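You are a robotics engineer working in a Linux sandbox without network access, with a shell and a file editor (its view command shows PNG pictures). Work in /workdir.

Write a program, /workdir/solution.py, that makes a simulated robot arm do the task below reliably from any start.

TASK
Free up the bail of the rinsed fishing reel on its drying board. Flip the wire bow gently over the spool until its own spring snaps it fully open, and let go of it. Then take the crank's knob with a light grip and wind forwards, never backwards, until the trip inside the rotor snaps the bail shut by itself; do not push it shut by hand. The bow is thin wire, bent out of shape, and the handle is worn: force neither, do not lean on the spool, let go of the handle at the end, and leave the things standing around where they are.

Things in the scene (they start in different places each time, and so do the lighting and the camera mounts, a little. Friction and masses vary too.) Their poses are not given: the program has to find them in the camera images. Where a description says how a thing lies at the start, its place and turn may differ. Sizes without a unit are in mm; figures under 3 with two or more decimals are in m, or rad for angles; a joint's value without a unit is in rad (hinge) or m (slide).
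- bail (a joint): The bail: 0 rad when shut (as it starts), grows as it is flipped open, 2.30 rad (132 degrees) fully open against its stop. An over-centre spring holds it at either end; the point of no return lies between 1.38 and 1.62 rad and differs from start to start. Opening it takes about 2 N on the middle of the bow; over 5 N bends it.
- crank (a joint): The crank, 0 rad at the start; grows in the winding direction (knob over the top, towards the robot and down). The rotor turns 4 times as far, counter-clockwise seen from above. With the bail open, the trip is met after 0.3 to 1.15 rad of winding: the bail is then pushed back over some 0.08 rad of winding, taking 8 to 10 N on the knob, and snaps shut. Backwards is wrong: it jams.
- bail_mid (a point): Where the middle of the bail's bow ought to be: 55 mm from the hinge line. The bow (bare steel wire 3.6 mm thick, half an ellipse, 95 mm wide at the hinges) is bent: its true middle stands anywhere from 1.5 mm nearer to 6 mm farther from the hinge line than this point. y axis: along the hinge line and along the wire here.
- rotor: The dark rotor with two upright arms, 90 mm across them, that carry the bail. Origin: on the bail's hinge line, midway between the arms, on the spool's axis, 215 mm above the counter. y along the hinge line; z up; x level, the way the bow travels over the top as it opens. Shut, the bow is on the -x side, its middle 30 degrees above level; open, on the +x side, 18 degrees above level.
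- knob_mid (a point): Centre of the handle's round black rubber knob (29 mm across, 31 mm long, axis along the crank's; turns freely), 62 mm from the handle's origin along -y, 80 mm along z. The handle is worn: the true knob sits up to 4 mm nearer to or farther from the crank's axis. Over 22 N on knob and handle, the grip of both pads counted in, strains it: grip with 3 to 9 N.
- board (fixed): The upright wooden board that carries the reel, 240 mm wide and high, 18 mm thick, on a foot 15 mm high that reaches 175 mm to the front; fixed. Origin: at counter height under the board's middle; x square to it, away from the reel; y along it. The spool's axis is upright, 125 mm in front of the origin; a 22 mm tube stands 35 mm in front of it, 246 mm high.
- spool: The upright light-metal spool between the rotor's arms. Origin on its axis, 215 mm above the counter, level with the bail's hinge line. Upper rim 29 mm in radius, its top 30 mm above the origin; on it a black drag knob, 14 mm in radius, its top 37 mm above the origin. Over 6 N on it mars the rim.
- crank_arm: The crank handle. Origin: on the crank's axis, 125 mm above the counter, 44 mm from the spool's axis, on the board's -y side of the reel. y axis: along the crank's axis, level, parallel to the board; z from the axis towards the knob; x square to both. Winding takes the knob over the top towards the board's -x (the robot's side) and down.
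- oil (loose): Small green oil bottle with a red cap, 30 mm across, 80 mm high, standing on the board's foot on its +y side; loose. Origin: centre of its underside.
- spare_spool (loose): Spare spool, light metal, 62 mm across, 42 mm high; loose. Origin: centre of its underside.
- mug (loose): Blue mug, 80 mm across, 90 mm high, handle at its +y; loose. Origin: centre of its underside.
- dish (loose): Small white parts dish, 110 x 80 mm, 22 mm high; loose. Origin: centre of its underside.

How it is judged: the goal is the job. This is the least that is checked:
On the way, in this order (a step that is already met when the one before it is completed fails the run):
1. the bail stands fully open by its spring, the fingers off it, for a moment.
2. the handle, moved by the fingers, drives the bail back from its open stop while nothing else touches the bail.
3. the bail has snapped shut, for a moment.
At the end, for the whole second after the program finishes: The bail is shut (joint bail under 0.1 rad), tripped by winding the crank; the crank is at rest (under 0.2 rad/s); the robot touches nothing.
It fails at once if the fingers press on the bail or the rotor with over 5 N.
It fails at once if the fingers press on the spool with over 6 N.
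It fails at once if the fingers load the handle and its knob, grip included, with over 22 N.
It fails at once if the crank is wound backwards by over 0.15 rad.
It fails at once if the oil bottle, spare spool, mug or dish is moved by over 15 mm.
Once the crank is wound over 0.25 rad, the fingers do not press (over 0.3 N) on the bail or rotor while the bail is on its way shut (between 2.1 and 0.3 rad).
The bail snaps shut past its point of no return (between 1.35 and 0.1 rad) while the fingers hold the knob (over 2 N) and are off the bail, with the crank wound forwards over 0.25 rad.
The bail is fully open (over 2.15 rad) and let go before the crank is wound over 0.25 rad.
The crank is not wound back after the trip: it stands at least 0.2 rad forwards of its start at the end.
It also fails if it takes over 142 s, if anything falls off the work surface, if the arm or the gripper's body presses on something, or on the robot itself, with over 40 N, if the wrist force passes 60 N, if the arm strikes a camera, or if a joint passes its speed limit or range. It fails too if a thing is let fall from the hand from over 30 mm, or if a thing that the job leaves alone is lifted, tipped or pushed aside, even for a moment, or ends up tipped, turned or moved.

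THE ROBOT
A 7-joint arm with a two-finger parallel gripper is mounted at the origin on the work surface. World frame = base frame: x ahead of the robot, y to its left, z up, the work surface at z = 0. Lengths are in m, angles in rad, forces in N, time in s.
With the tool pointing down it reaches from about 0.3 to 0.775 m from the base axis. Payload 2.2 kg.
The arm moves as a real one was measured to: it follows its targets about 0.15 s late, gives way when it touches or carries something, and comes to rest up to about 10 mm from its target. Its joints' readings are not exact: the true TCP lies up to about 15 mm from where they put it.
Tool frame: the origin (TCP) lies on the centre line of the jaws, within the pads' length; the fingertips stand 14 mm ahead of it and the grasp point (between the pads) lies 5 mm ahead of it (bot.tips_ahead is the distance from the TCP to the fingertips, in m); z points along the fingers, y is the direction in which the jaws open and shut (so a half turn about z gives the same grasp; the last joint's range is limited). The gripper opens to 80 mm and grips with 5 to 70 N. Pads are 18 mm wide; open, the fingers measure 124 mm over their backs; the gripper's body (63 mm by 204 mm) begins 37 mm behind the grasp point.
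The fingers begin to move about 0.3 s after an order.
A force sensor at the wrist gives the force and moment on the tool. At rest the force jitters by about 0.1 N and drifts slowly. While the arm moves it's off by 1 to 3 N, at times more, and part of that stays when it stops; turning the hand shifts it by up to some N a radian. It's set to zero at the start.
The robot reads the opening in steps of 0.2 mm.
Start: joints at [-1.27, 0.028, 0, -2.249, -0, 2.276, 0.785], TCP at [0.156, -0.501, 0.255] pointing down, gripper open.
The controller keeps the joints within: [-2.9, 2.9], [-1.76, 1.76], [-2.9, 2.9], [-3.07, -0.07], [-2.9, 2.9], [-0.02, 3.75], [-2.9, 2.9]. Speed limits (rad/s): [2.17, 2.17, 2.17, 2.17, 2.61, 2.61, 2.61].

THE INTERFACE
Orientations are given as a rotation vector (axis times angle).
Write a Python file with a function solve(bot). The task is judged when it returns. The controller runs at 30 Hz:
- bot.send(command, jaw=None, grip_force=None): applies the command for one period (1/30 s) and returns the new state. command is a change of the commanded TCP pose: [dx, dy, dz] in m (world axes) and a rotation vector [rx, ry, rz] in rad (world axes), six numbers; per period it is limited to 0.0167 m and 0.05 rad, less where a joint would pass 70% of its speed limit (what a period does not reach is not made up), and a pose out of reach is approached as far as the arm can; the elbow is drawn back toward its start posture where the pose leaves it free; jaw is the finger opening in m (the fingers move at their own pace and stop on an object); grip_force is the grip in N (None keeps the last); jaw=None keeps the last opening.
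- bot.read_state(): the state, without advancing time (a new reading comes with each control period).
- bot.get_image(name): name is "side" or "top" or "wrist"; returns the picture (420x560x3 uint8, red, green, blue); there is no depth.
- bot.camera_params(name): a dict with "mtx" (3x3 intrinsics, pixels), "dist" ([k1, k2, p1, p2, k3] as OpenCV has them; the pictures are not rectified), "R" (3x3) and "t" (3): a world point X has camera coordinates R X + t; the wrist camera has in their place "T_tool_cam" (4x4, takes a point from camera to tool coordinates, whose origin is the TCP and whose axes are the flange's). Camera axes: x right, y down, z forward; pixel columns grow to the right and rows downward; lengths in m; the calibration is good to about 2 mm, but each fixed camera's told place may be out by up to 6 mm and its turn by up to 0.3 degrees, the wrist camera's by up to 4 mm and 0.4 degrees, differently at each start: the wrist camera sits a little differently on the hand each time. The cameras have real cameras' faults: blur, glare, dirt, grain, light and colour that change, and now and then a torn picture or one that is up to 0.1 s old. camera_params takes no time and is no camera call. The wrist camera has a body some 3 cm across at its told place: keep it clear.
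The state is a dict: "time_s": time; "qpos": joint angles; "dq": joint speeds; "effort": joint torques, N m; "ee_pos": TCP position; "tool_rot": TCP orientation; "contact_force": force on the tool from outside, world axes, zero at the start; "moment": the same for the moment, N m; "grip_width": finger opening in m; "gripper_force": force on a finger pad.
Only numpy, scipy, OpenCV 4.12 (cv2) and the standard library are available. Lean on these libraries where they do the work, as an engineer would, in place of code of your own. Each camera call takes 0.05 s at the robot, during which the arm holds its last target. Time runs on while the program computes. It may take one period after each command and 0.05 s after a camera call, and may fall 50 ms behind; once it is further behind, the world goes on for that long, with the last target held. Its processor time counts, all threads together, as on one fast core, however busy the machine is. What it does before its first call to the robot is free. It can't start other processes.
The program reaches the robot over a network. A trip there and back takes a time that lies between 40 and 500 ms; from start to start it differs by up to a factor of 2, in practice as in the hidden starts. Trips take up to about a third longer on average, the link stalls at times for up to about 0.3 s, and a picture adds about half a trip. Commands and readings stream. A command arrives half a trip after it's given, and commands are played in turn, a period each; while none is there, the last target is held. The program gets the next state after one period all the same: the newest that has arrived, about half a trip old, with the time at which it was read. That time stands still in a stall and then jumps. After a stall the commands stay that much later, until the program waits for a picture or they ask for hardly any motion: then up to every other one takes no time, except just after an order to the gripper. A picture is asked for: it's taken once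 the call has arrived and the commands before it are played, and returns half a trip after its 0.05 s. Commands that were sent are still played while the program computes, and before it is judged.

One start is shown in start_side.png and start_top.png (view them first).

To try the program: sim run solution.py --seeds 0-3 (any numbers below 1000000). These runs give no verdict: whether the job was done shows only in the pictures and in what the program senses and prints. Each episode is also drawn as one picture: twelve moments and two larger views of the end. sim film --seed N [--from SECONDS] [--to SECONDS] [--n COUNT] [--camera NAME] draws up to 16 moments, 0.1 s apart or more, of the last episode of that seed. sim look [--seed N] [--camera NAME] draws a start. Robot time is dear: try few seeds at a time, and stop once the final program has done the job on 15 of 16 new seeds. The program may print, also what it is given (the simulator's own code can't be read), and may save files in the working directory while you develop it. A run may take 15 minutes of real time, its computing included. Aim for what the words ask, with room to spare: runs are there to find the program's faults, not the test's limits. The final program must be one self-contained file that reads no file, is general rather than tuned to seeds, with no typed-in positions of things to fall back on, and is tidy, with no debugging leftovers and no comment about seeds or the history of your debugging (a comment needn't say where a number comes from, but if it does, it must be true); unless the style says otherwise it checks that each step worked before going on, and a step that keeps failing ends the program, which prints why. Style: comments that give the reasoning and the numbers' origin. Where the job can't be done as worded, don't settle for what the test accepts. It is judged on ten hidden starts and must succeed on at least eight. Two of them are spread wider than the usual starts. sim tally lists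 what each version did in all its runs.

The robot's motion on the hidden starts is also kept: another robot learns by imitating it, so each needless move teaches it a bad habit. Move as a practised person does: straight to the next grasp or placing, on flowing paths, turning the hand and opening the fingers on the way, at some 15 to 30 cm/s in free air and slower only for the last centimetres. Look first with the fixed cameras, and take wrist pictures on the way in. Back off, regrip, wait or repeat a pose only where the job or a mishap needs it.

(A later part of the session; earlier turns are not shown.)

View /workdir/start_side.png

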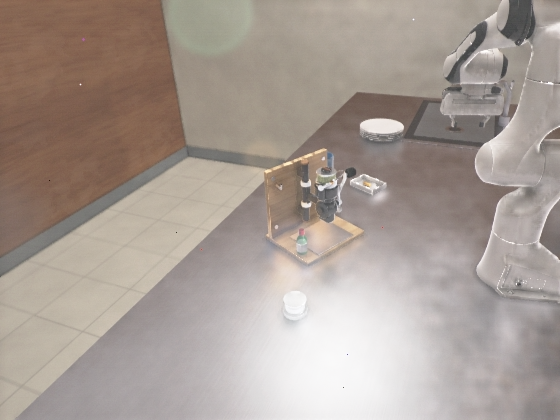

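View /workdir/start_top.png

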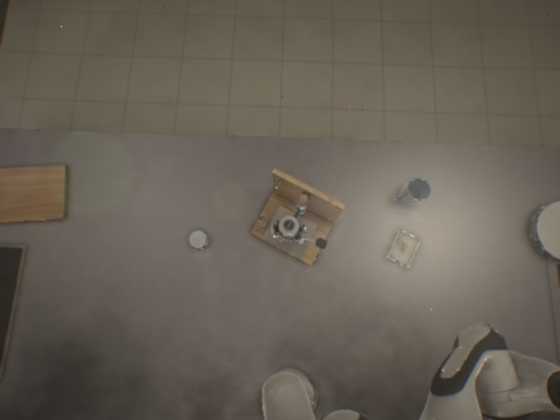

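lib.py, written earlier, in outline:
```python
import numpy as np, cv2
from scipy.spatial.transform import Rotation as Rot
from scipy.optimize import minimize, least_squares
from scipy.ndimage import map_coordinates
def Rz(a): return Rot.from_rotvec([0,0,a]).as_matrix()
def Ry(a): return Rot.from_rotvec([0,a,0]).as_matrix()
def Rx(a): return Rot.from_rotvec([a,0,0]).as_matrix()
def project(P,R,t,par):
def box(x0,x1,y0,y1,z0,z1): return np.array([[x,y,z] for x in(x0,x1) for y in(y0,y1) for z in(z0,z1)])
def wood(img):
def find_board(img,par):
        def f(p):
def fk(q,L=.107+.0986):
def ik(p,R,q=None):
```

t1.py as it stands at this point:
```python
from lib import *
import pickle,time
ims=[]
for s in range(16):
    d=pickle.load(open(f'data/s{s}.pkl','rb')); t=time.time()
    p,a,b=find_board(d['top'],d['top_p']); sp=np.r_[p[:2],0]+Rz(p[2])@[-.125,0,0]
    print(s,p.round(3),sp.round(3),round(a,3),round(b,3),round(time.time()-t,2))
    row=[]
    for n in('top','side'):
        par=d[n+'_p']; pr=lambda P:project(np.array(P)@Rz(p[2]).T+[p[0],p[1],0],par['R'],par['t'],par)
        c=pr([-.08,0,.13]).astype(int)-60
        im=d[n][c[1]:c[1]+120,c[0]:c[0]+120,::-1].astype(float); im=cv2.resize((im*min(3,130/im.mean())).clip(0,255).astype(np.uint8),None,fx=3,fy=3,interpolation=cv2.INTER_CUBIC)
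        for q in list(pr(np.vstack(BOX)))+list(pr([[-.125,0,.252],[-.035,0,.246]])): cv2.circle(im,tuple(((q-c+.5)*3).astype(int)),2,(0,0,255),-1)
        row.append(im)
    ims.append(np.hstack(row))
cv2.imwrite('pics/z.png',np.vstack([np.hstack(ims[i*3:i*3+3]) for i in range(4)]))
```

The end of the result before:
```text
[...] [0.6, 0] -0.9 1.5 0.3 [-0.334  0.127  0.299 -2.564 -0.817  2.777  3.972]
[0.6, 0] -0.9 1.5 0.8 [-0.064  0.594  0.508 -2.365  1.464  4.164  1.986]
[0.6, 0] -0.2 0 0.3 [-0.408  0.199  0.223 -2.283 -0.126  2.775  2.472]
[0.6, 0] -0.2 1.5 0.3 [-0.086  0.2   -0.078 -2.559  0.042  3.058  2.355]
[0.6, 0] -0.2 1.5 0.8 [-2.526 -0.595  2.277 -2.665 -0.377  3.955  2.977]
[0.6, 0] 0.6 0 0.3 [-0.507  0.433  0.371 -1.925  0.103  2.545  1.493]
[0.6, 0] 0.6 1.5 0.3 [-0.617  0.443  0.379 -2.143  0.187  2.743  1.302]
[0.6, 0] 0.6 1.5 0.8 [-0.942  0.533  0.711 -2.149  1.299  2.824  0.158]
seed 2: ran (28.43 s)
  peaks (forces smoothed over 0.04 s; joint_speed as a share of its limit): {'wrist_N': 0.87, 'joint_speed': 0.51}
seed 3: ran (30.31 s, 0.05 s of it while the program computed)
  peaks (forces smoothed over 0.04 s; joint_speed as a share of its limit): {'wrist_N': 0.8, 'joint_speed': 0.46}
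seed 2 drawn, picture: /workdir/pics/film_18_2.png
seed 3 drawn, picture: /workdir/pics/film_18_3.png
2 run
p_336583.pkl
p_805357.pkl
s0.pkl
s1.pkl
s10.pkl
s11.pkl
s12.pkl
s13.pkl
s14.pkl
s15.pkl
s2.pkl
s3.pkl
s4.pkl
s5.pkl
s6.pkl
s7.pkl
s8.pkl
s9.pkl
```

```bash
cd /workdir; mv data/p_805357.pkl data/p2.pkl; mv data/p_336583.pkl data/p3.pkl; python3 - <<'E'
import pickle,cv2,numpy as np
for s in(2,3):
    d=pickle.load(open(f'data/p{s}.pkl','rb'));ims=[p[0][:,:,::-1] for p in d['pics']]
    cv2.imwrite(f'pics/w{s}.png',np.vstack([np.hstack(ims[i*3:i*3+3]) for i in range(4)]))
E
```

View /workdir/pics/w2.png

View /workdir/pics/w3.png

View /workdir/pics/film_18_3.png

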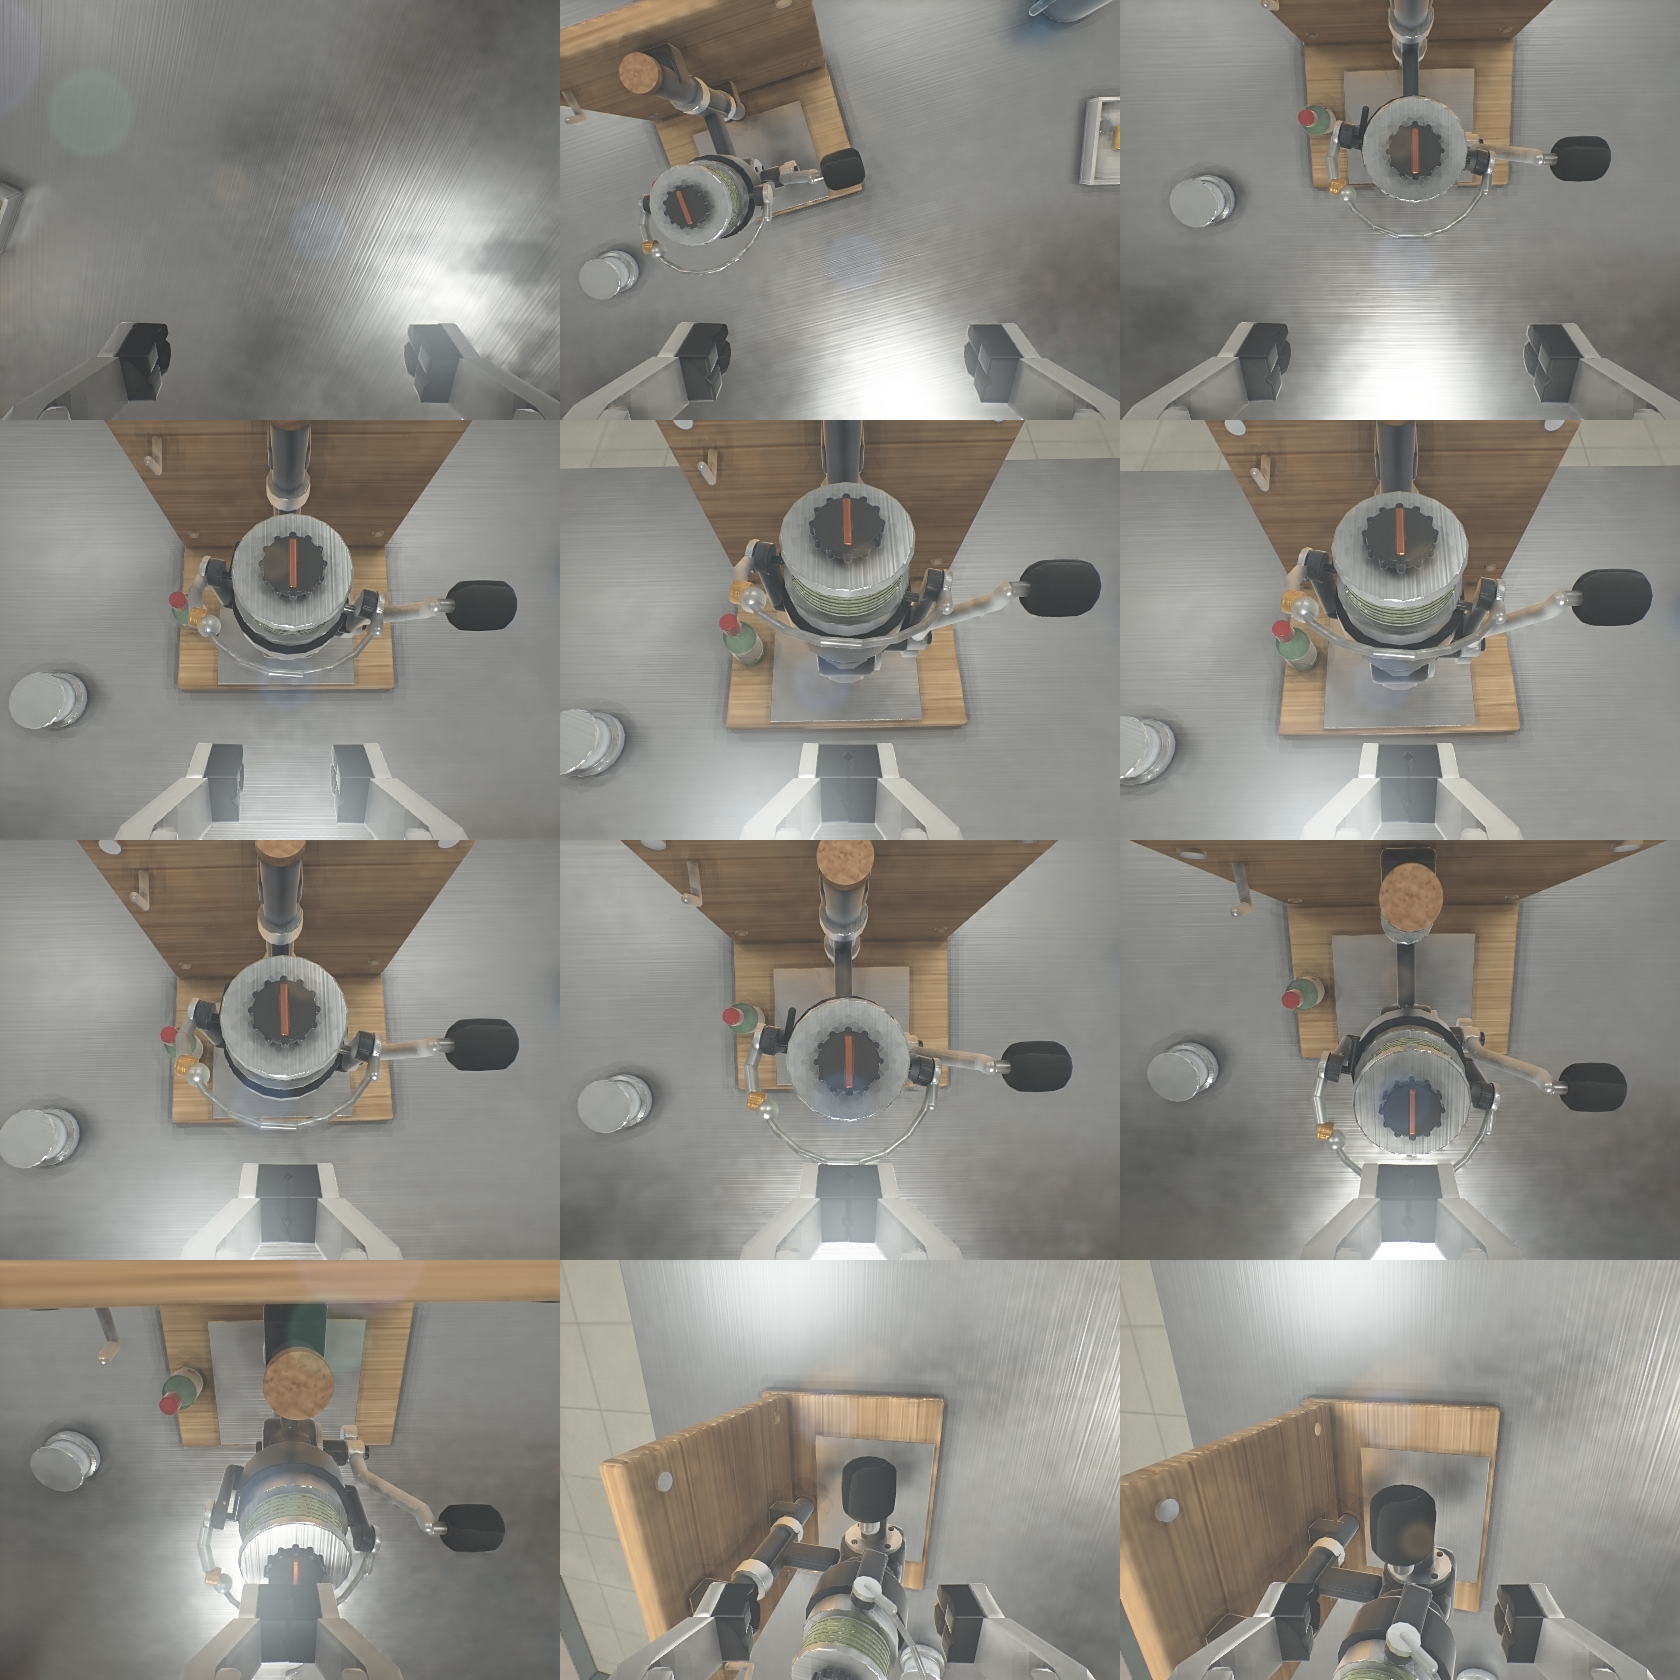

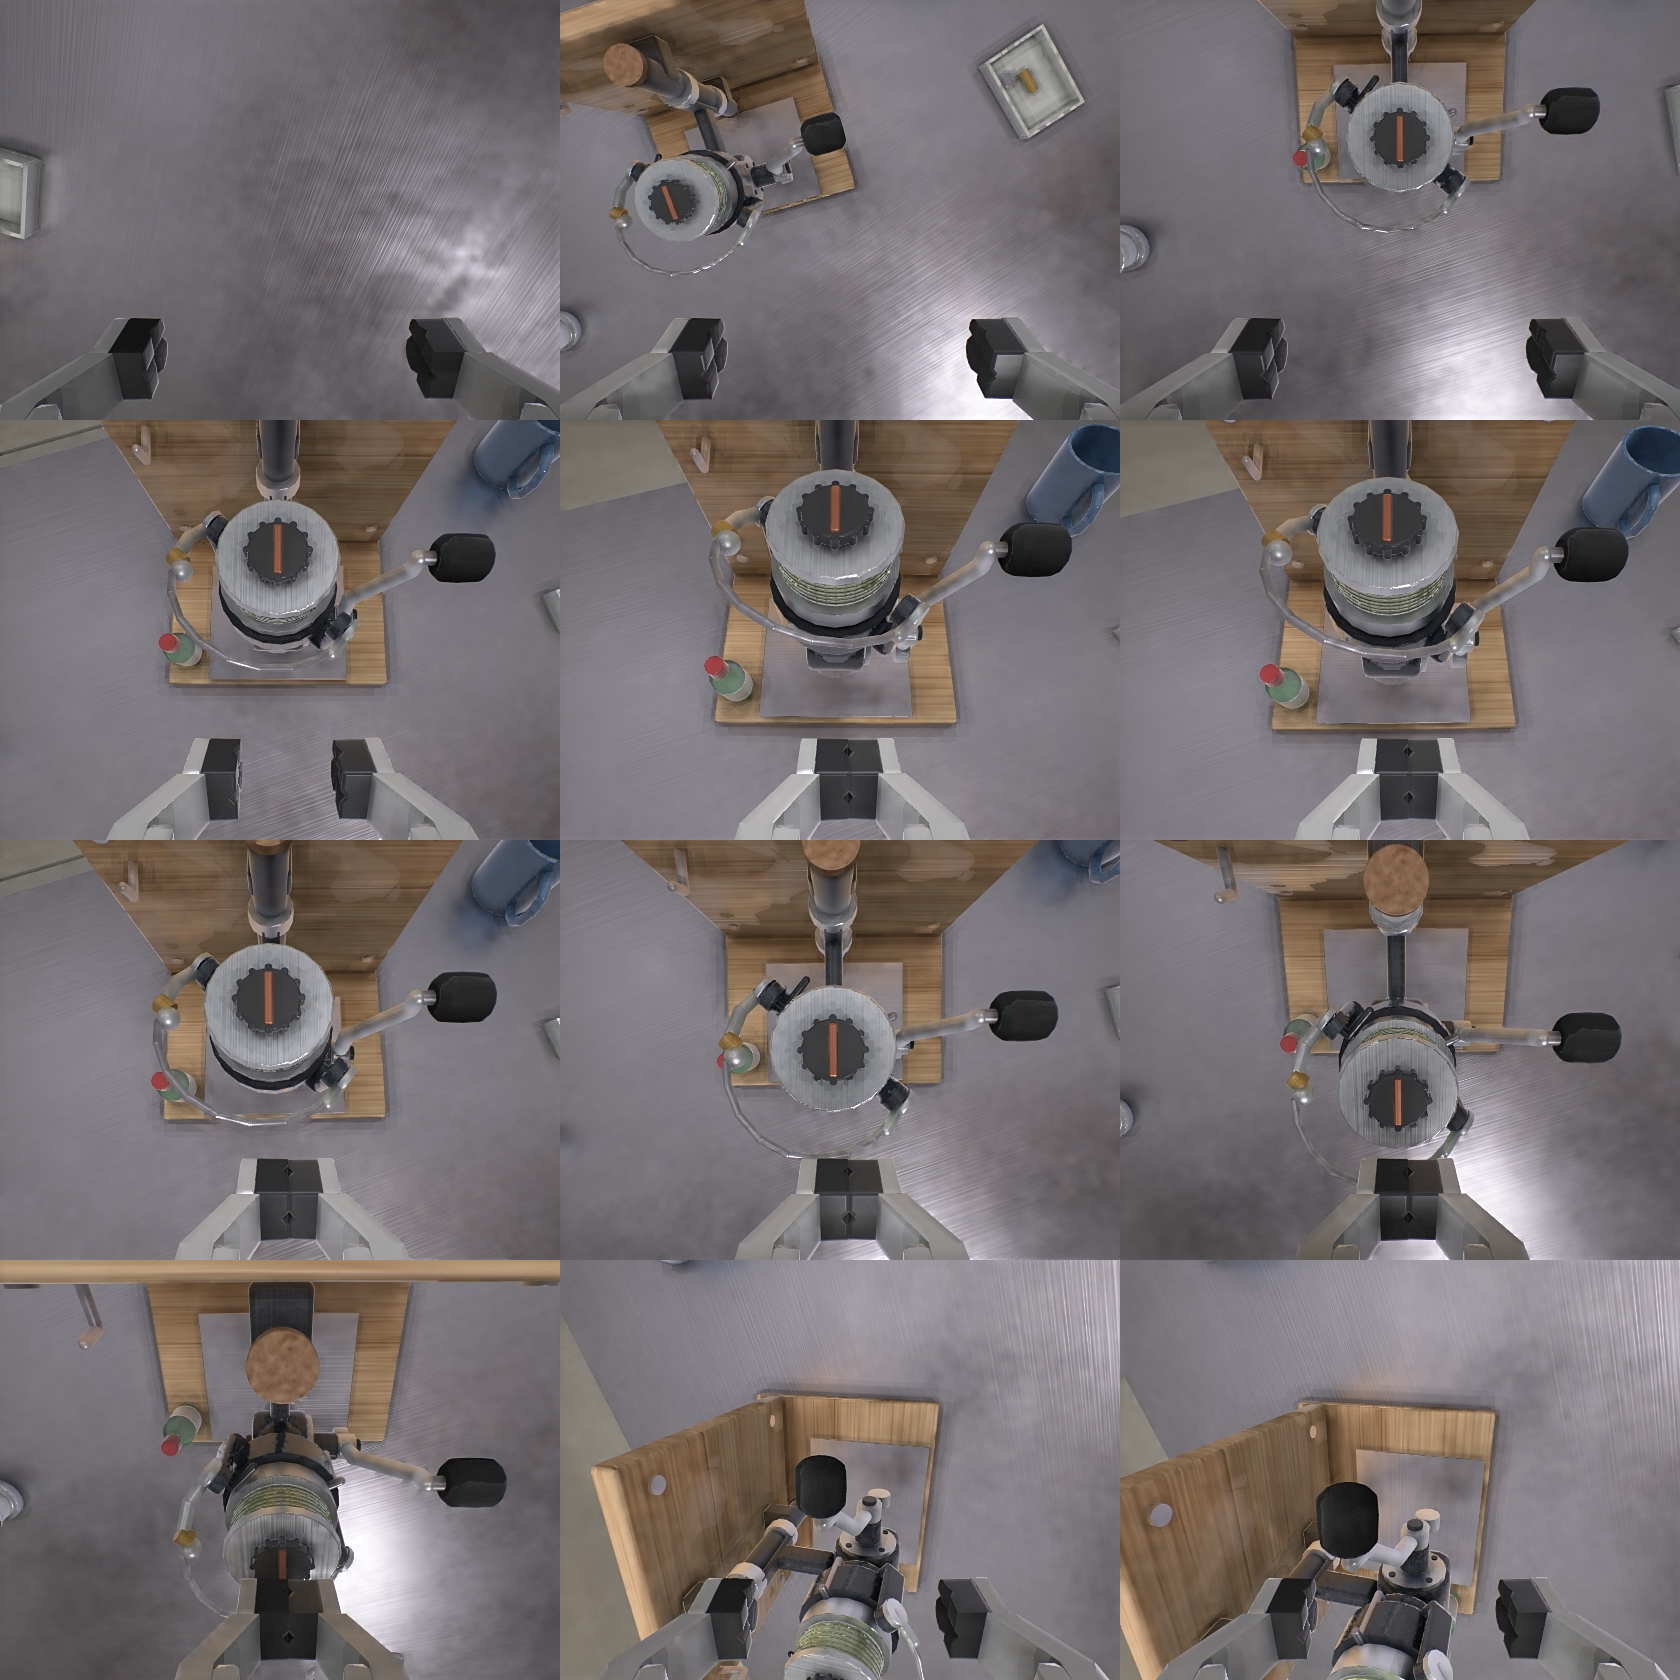

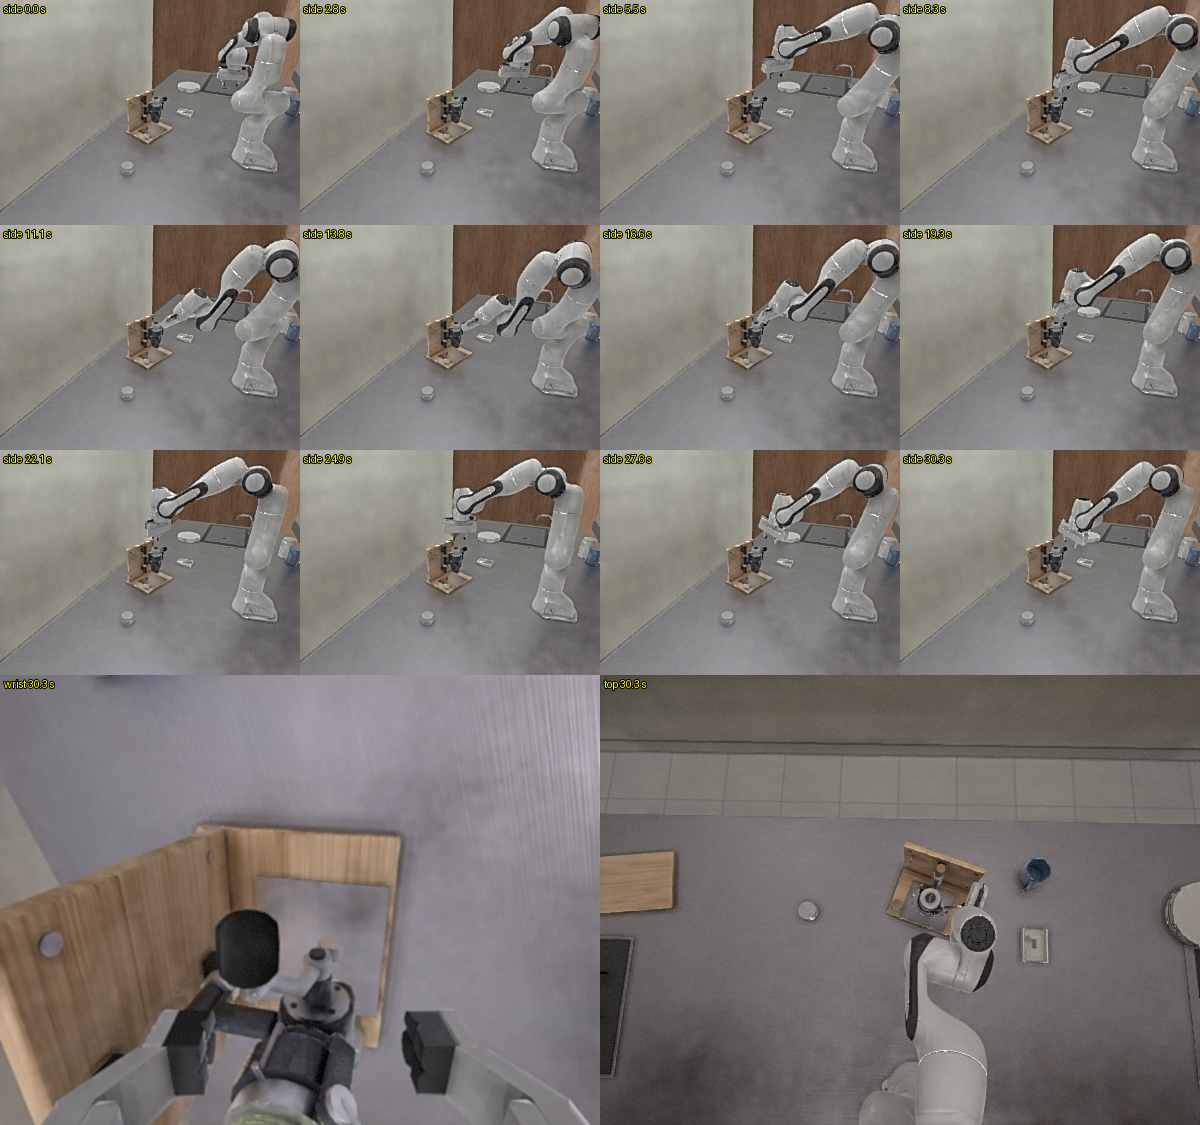

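```bash
cd /workdir; cat > plot.py <<'E'
import numpy as np,cv2
COL=[(0,0,255),(0,160,0),(255,0,0),(0,150,200),(200,0,200),(150,150,0),(0,0,0)]
def panel(t,Y,name,W=1700,H=230,lim=None):
    Y=np.array(Y,float).reshape(len(t),-1);im=np.full((H,W,3),255,np.uint8)
    lo,hi=(Y.min(),Y.max()) if lim is None else lim
    hi+=1e-9
    X=lambda t_:(60+(t_-t[0])/(t[-1]-t[0])*(W-70)); V=lambda y:H-10-(y-lo)/(hi-lo)*(H-25)
    st=10**np.floor(np.log10((hi-lo)/2.5)); st*=[1,2,5][int(np.searchsorted([8,16],(hi-lo)/st))]
    for v in np.arange(np.ceil(lo/st)*st,hi,st):
        cv2.line(im,(60,int(V(v))),(W,int(V(v))),(215,)*3);cv2.putText(im,f'{v:.3g}',(2,int(V(v))+4),0,.4,(0,0,0))
    for v in np.arange(np.ceil(t[0]),t[-1]):
        cv2.line(im,(int(X(v)),0),(int(X(v)),H),(215,)*3);cv2.putText(im,f'{v:.0f}',(int(X(v)),H-1),0,.35,(0,0,0))
    for k in range(Y.shape[1]): cv2.polylines(im,[np.c_[X(t),V(Y[:,k]).clip(0,H)].astype(np.int32)],False,COL[k%7],1,cv2.LINE_AA)
    cv2.putText(im,name,(70,12),0,.5,(0,0,0));return im
E
cat > t3.py <<'E'
from lib import *;from plot import *;import pickle
np.set_printoptions(precision=2,suppress=True,linewidth=150)
for s in(2,3):
    d=pickle.load(open(f'data/p{s}.pkl','rb'));L=d['log']
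    for im,st,i in d['pics'][1:]:
        cp,cR,_=L[i-1];print(round(L[i-1][2]['time_s'],2),round(st['time_s'],2),(st['ee_pos']-cp)*1e3,Rot.from_matrix(Rot.from_rotvec(st['tool_rot']).as_matrix()@cR.T).as_rotvec()*57.3,st['qpos'],st['contact_force'],(fk(st['qpos'])[0]-st['ee_pos'])*1e3)
t=np.arange(len(L))/30
g=lambda k:np.array([l[2][k] for l in L]);cp=np.array([l[0] for l in L])
cv2.imwrite('pics/z.png',np.vstack([panel(t,np.c_[cp[:,0]-.5,cp[:,2]-.3,g('ee_pos')[:,0]-.5,g('ee_pos')[:,2]-.3]*1e3,'p',lim=(-80,80),H=300),panel(t,(g('ee_pos')-cp)*1e3,'err',lim=(-25,25),H=300),panel(t,g('contact_force'),'F'),panel(t,g('dq'),'dq',lim=(-.3,.3)),panel(t,np.diff(g('time_s'),prepend=0),'dt',lim=(0,.2))]))
a=pickle.load(open(f'data/p2.pkl','rb'))['pics'];b=d['pics']
cv2.imwrite('pics/z2.png',cv2.resize(np.vstack([np.hstack([a[3][0][60:420,130:530],b[4][0][40:400,120:520]]),np.hstack([a[2][0][60:420,130:530],b[2][0][60:420,130:530]])])[:,:,::-1],None,fx=2.4,fy=2.4,interpolation=cv2.INTER_CUBIC))
E
python3 t3.py
```

View /workdir/pics/z.png

View /workdir/pics/z2.png

```text
3.86 4.45 [-1.27 -0.83 -1.33] [ 0.21 -0.96  0.49] [-0.38 -0.32  0.36 -2.32  0.08  2.23  1.01] [0.28 0.5  0.36] [-0. -0. -0.]
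6.11 6.7 [-3.74 -1.24  0.73] [ 0.31  1.24 -0.85] [-0.07 -0.24  0.26 -2.34  0.04  2.29  0.96] [ 0.04  0.28 -0.14] [ 0. -0. -0.]
8.38 8.96 [ 2.32  0.18 -5.26] [0.01 1.75 0.36] [-0.08 -0.31  0.29 -2.74 -0.17  3.    1.16] [-0.13  0.29  0.09] [-0. -0.  0.]
10.66 11.22 [ 0.57  0.02 -4.73] [ 0.54  1.71 -0.24] [-0.79 -0.31  1.01 -2.88 -0.19  3.47  1.3 ] [-0.16  0.47  0.24] [-0. -0. -0.]
12.74 13.3 [-3.19 -2.4  -3.28] [-0.37  1.24 -0.58] [-0.83 -0.31  1.07 -2.87 -0.12  3.47  1.24] [-0.52  0.43  0.32] [-0. -0. -0.]
14.84 15.38 [-2.43 -2.6  -0.54] [-0.04 -0.72 -0.54] [-0.21 -0.27  0.41 -2.71 -0.13  3.01  1.14] [-0.38  0.62  0.17] [ 0. -0. -0.]
16.79 17.58 [-1.57 -2.99 -0.79] [-0.49 -1.01 -0.64] [-0.03 -0.17  0.22 -2.45 -0.07  2.6   1.04] [-0.12  0.3   0.05] [ 0. -0. -0.]
18.97 19.79 [-0.92 -3.47 -1.24] [-0.91 -1.22 -0.69] [ 0.05  0.01  0.13 -2.13 -0.04  2.22  1.  ] [-0.09  0.5   0.08] [ 0. -0.  0.]
21.32 21.89 [-0.75 -3.3  -1.3 ] [-0.97 -1.29 -0.67] [ 0.08  0.25  0.08 -1.77 -0.01  1.87  0.96] [0.09 0.19 0.29] [ 0. -0. -0.]
24.38 24.91 [ 1.92  0.27 -4.25] [0.69 1.78 0.49] [ 0.02 -0.1  -0.04 -2.36  0.03  2.53  2.31] [-0.15 -0.16  0.25] [-0. -0. -0.]
26.41 26.97 [-3.12  0.01 -0.62] [0.47 1.52 0.39] [ 0.01 -0.06 -0.03 -2.42  0.03  2.63  2.31] [-0.37 -0.52  0.02] [ 0. -0.  0.]
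4.15 4.89 [-1.22 -0.37 -1.6 ] [-0.05 -0.99  0.5 ] [-0.56 -0.4   0.31 -2.39  0.07  2.22  1.1 ] [-0.39  0.43 -0.26] [-0. -0.  0.]
6.61 7.32 [-4.19 -0.22  0.41] [ 0.51  1.08 -0.85] [-0.27 -0.29  0.23 -2.4   0.02  2.28  1.07] [-0.59 -0.14 -0.42] [ 0. -0.  0.]
9.03 9.79 [ 2.12 -0.18 -5.15] [0.48 1.8  0.29] [-0.35 -0.38  0.33 -2.78 -0.26  2.96  1.34] [-0.49  0.05 -0.33] [-0. -0.  0.]
11.48 12.16 [ 1.18  0.06 -5.2 ] [0.31 1.93 0.77] [-1.03 -0.44  1.01 -2.91 -0.35  3.42  1.55] [-0.43 -0.04 -0.61] [-0. -0. -0.]
13.7 14.38 [-2.37 -0.63 -5.11] [ 0.36  1.57 -0.06] [-1.08 -0.44  1.06 -2.9  -0.33  3.43  1.55] [-0.41  0.3  -0.37] [-0. -0.  0.]
15.92 16.63 [-2.55 -1.8  -0.58] [-0.29 -0.76 -0.45] [-0.43 -0.33  0.39 -2.75 -0.27  2.99  1.35] [-0.49 -0.06 -0.23] [ 0. -0. -0.]
18.18 18.89 [-1.93 -2.37 -0.93] [-0.75 -0.9  -0.6 ] [-0.23 -0.22  0.19 -2.5  -0.11  2.59  1.16] [-0.19  0.11 -0.43] [ 0. -0.  0.]
20.43 21.12 [-1.42 -2.91 -1.35] [-1.2  -0.96 -0.66] [-0.17 -0.04  0.1  -2.19 -0.04  2.23  1.08] [-0.32  0.1  -0.3 ] [-0. -0. -0.]
22.67 23.4 [-1.32 -2.87 -1.41] [-1.33 -0.99 -0.66] [-0.15  0.19  0.06 -1.86  0.01  1.9   1.02] [ 0.04  0.07 -0.28] [-0. -0. -0.]
25.88 26.56 [ 2.01  0.28 -4.19] [1.21 1.6  0.47] [-0.26 -0.18 -0.   -2.45 -0.01  2.53  2.41] [ 0.05  0.06 -0.34] [-0. -0. -0.]
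28.07 28.8 [-2.75  1.28 -0.61] [0.98 1.35 0.38] [-0.26 -0.13 -0.   -2.5  -0.01  2.64  2.42] [ 0.14 -0.25 -0.08] [-0. -0.  0.]
```

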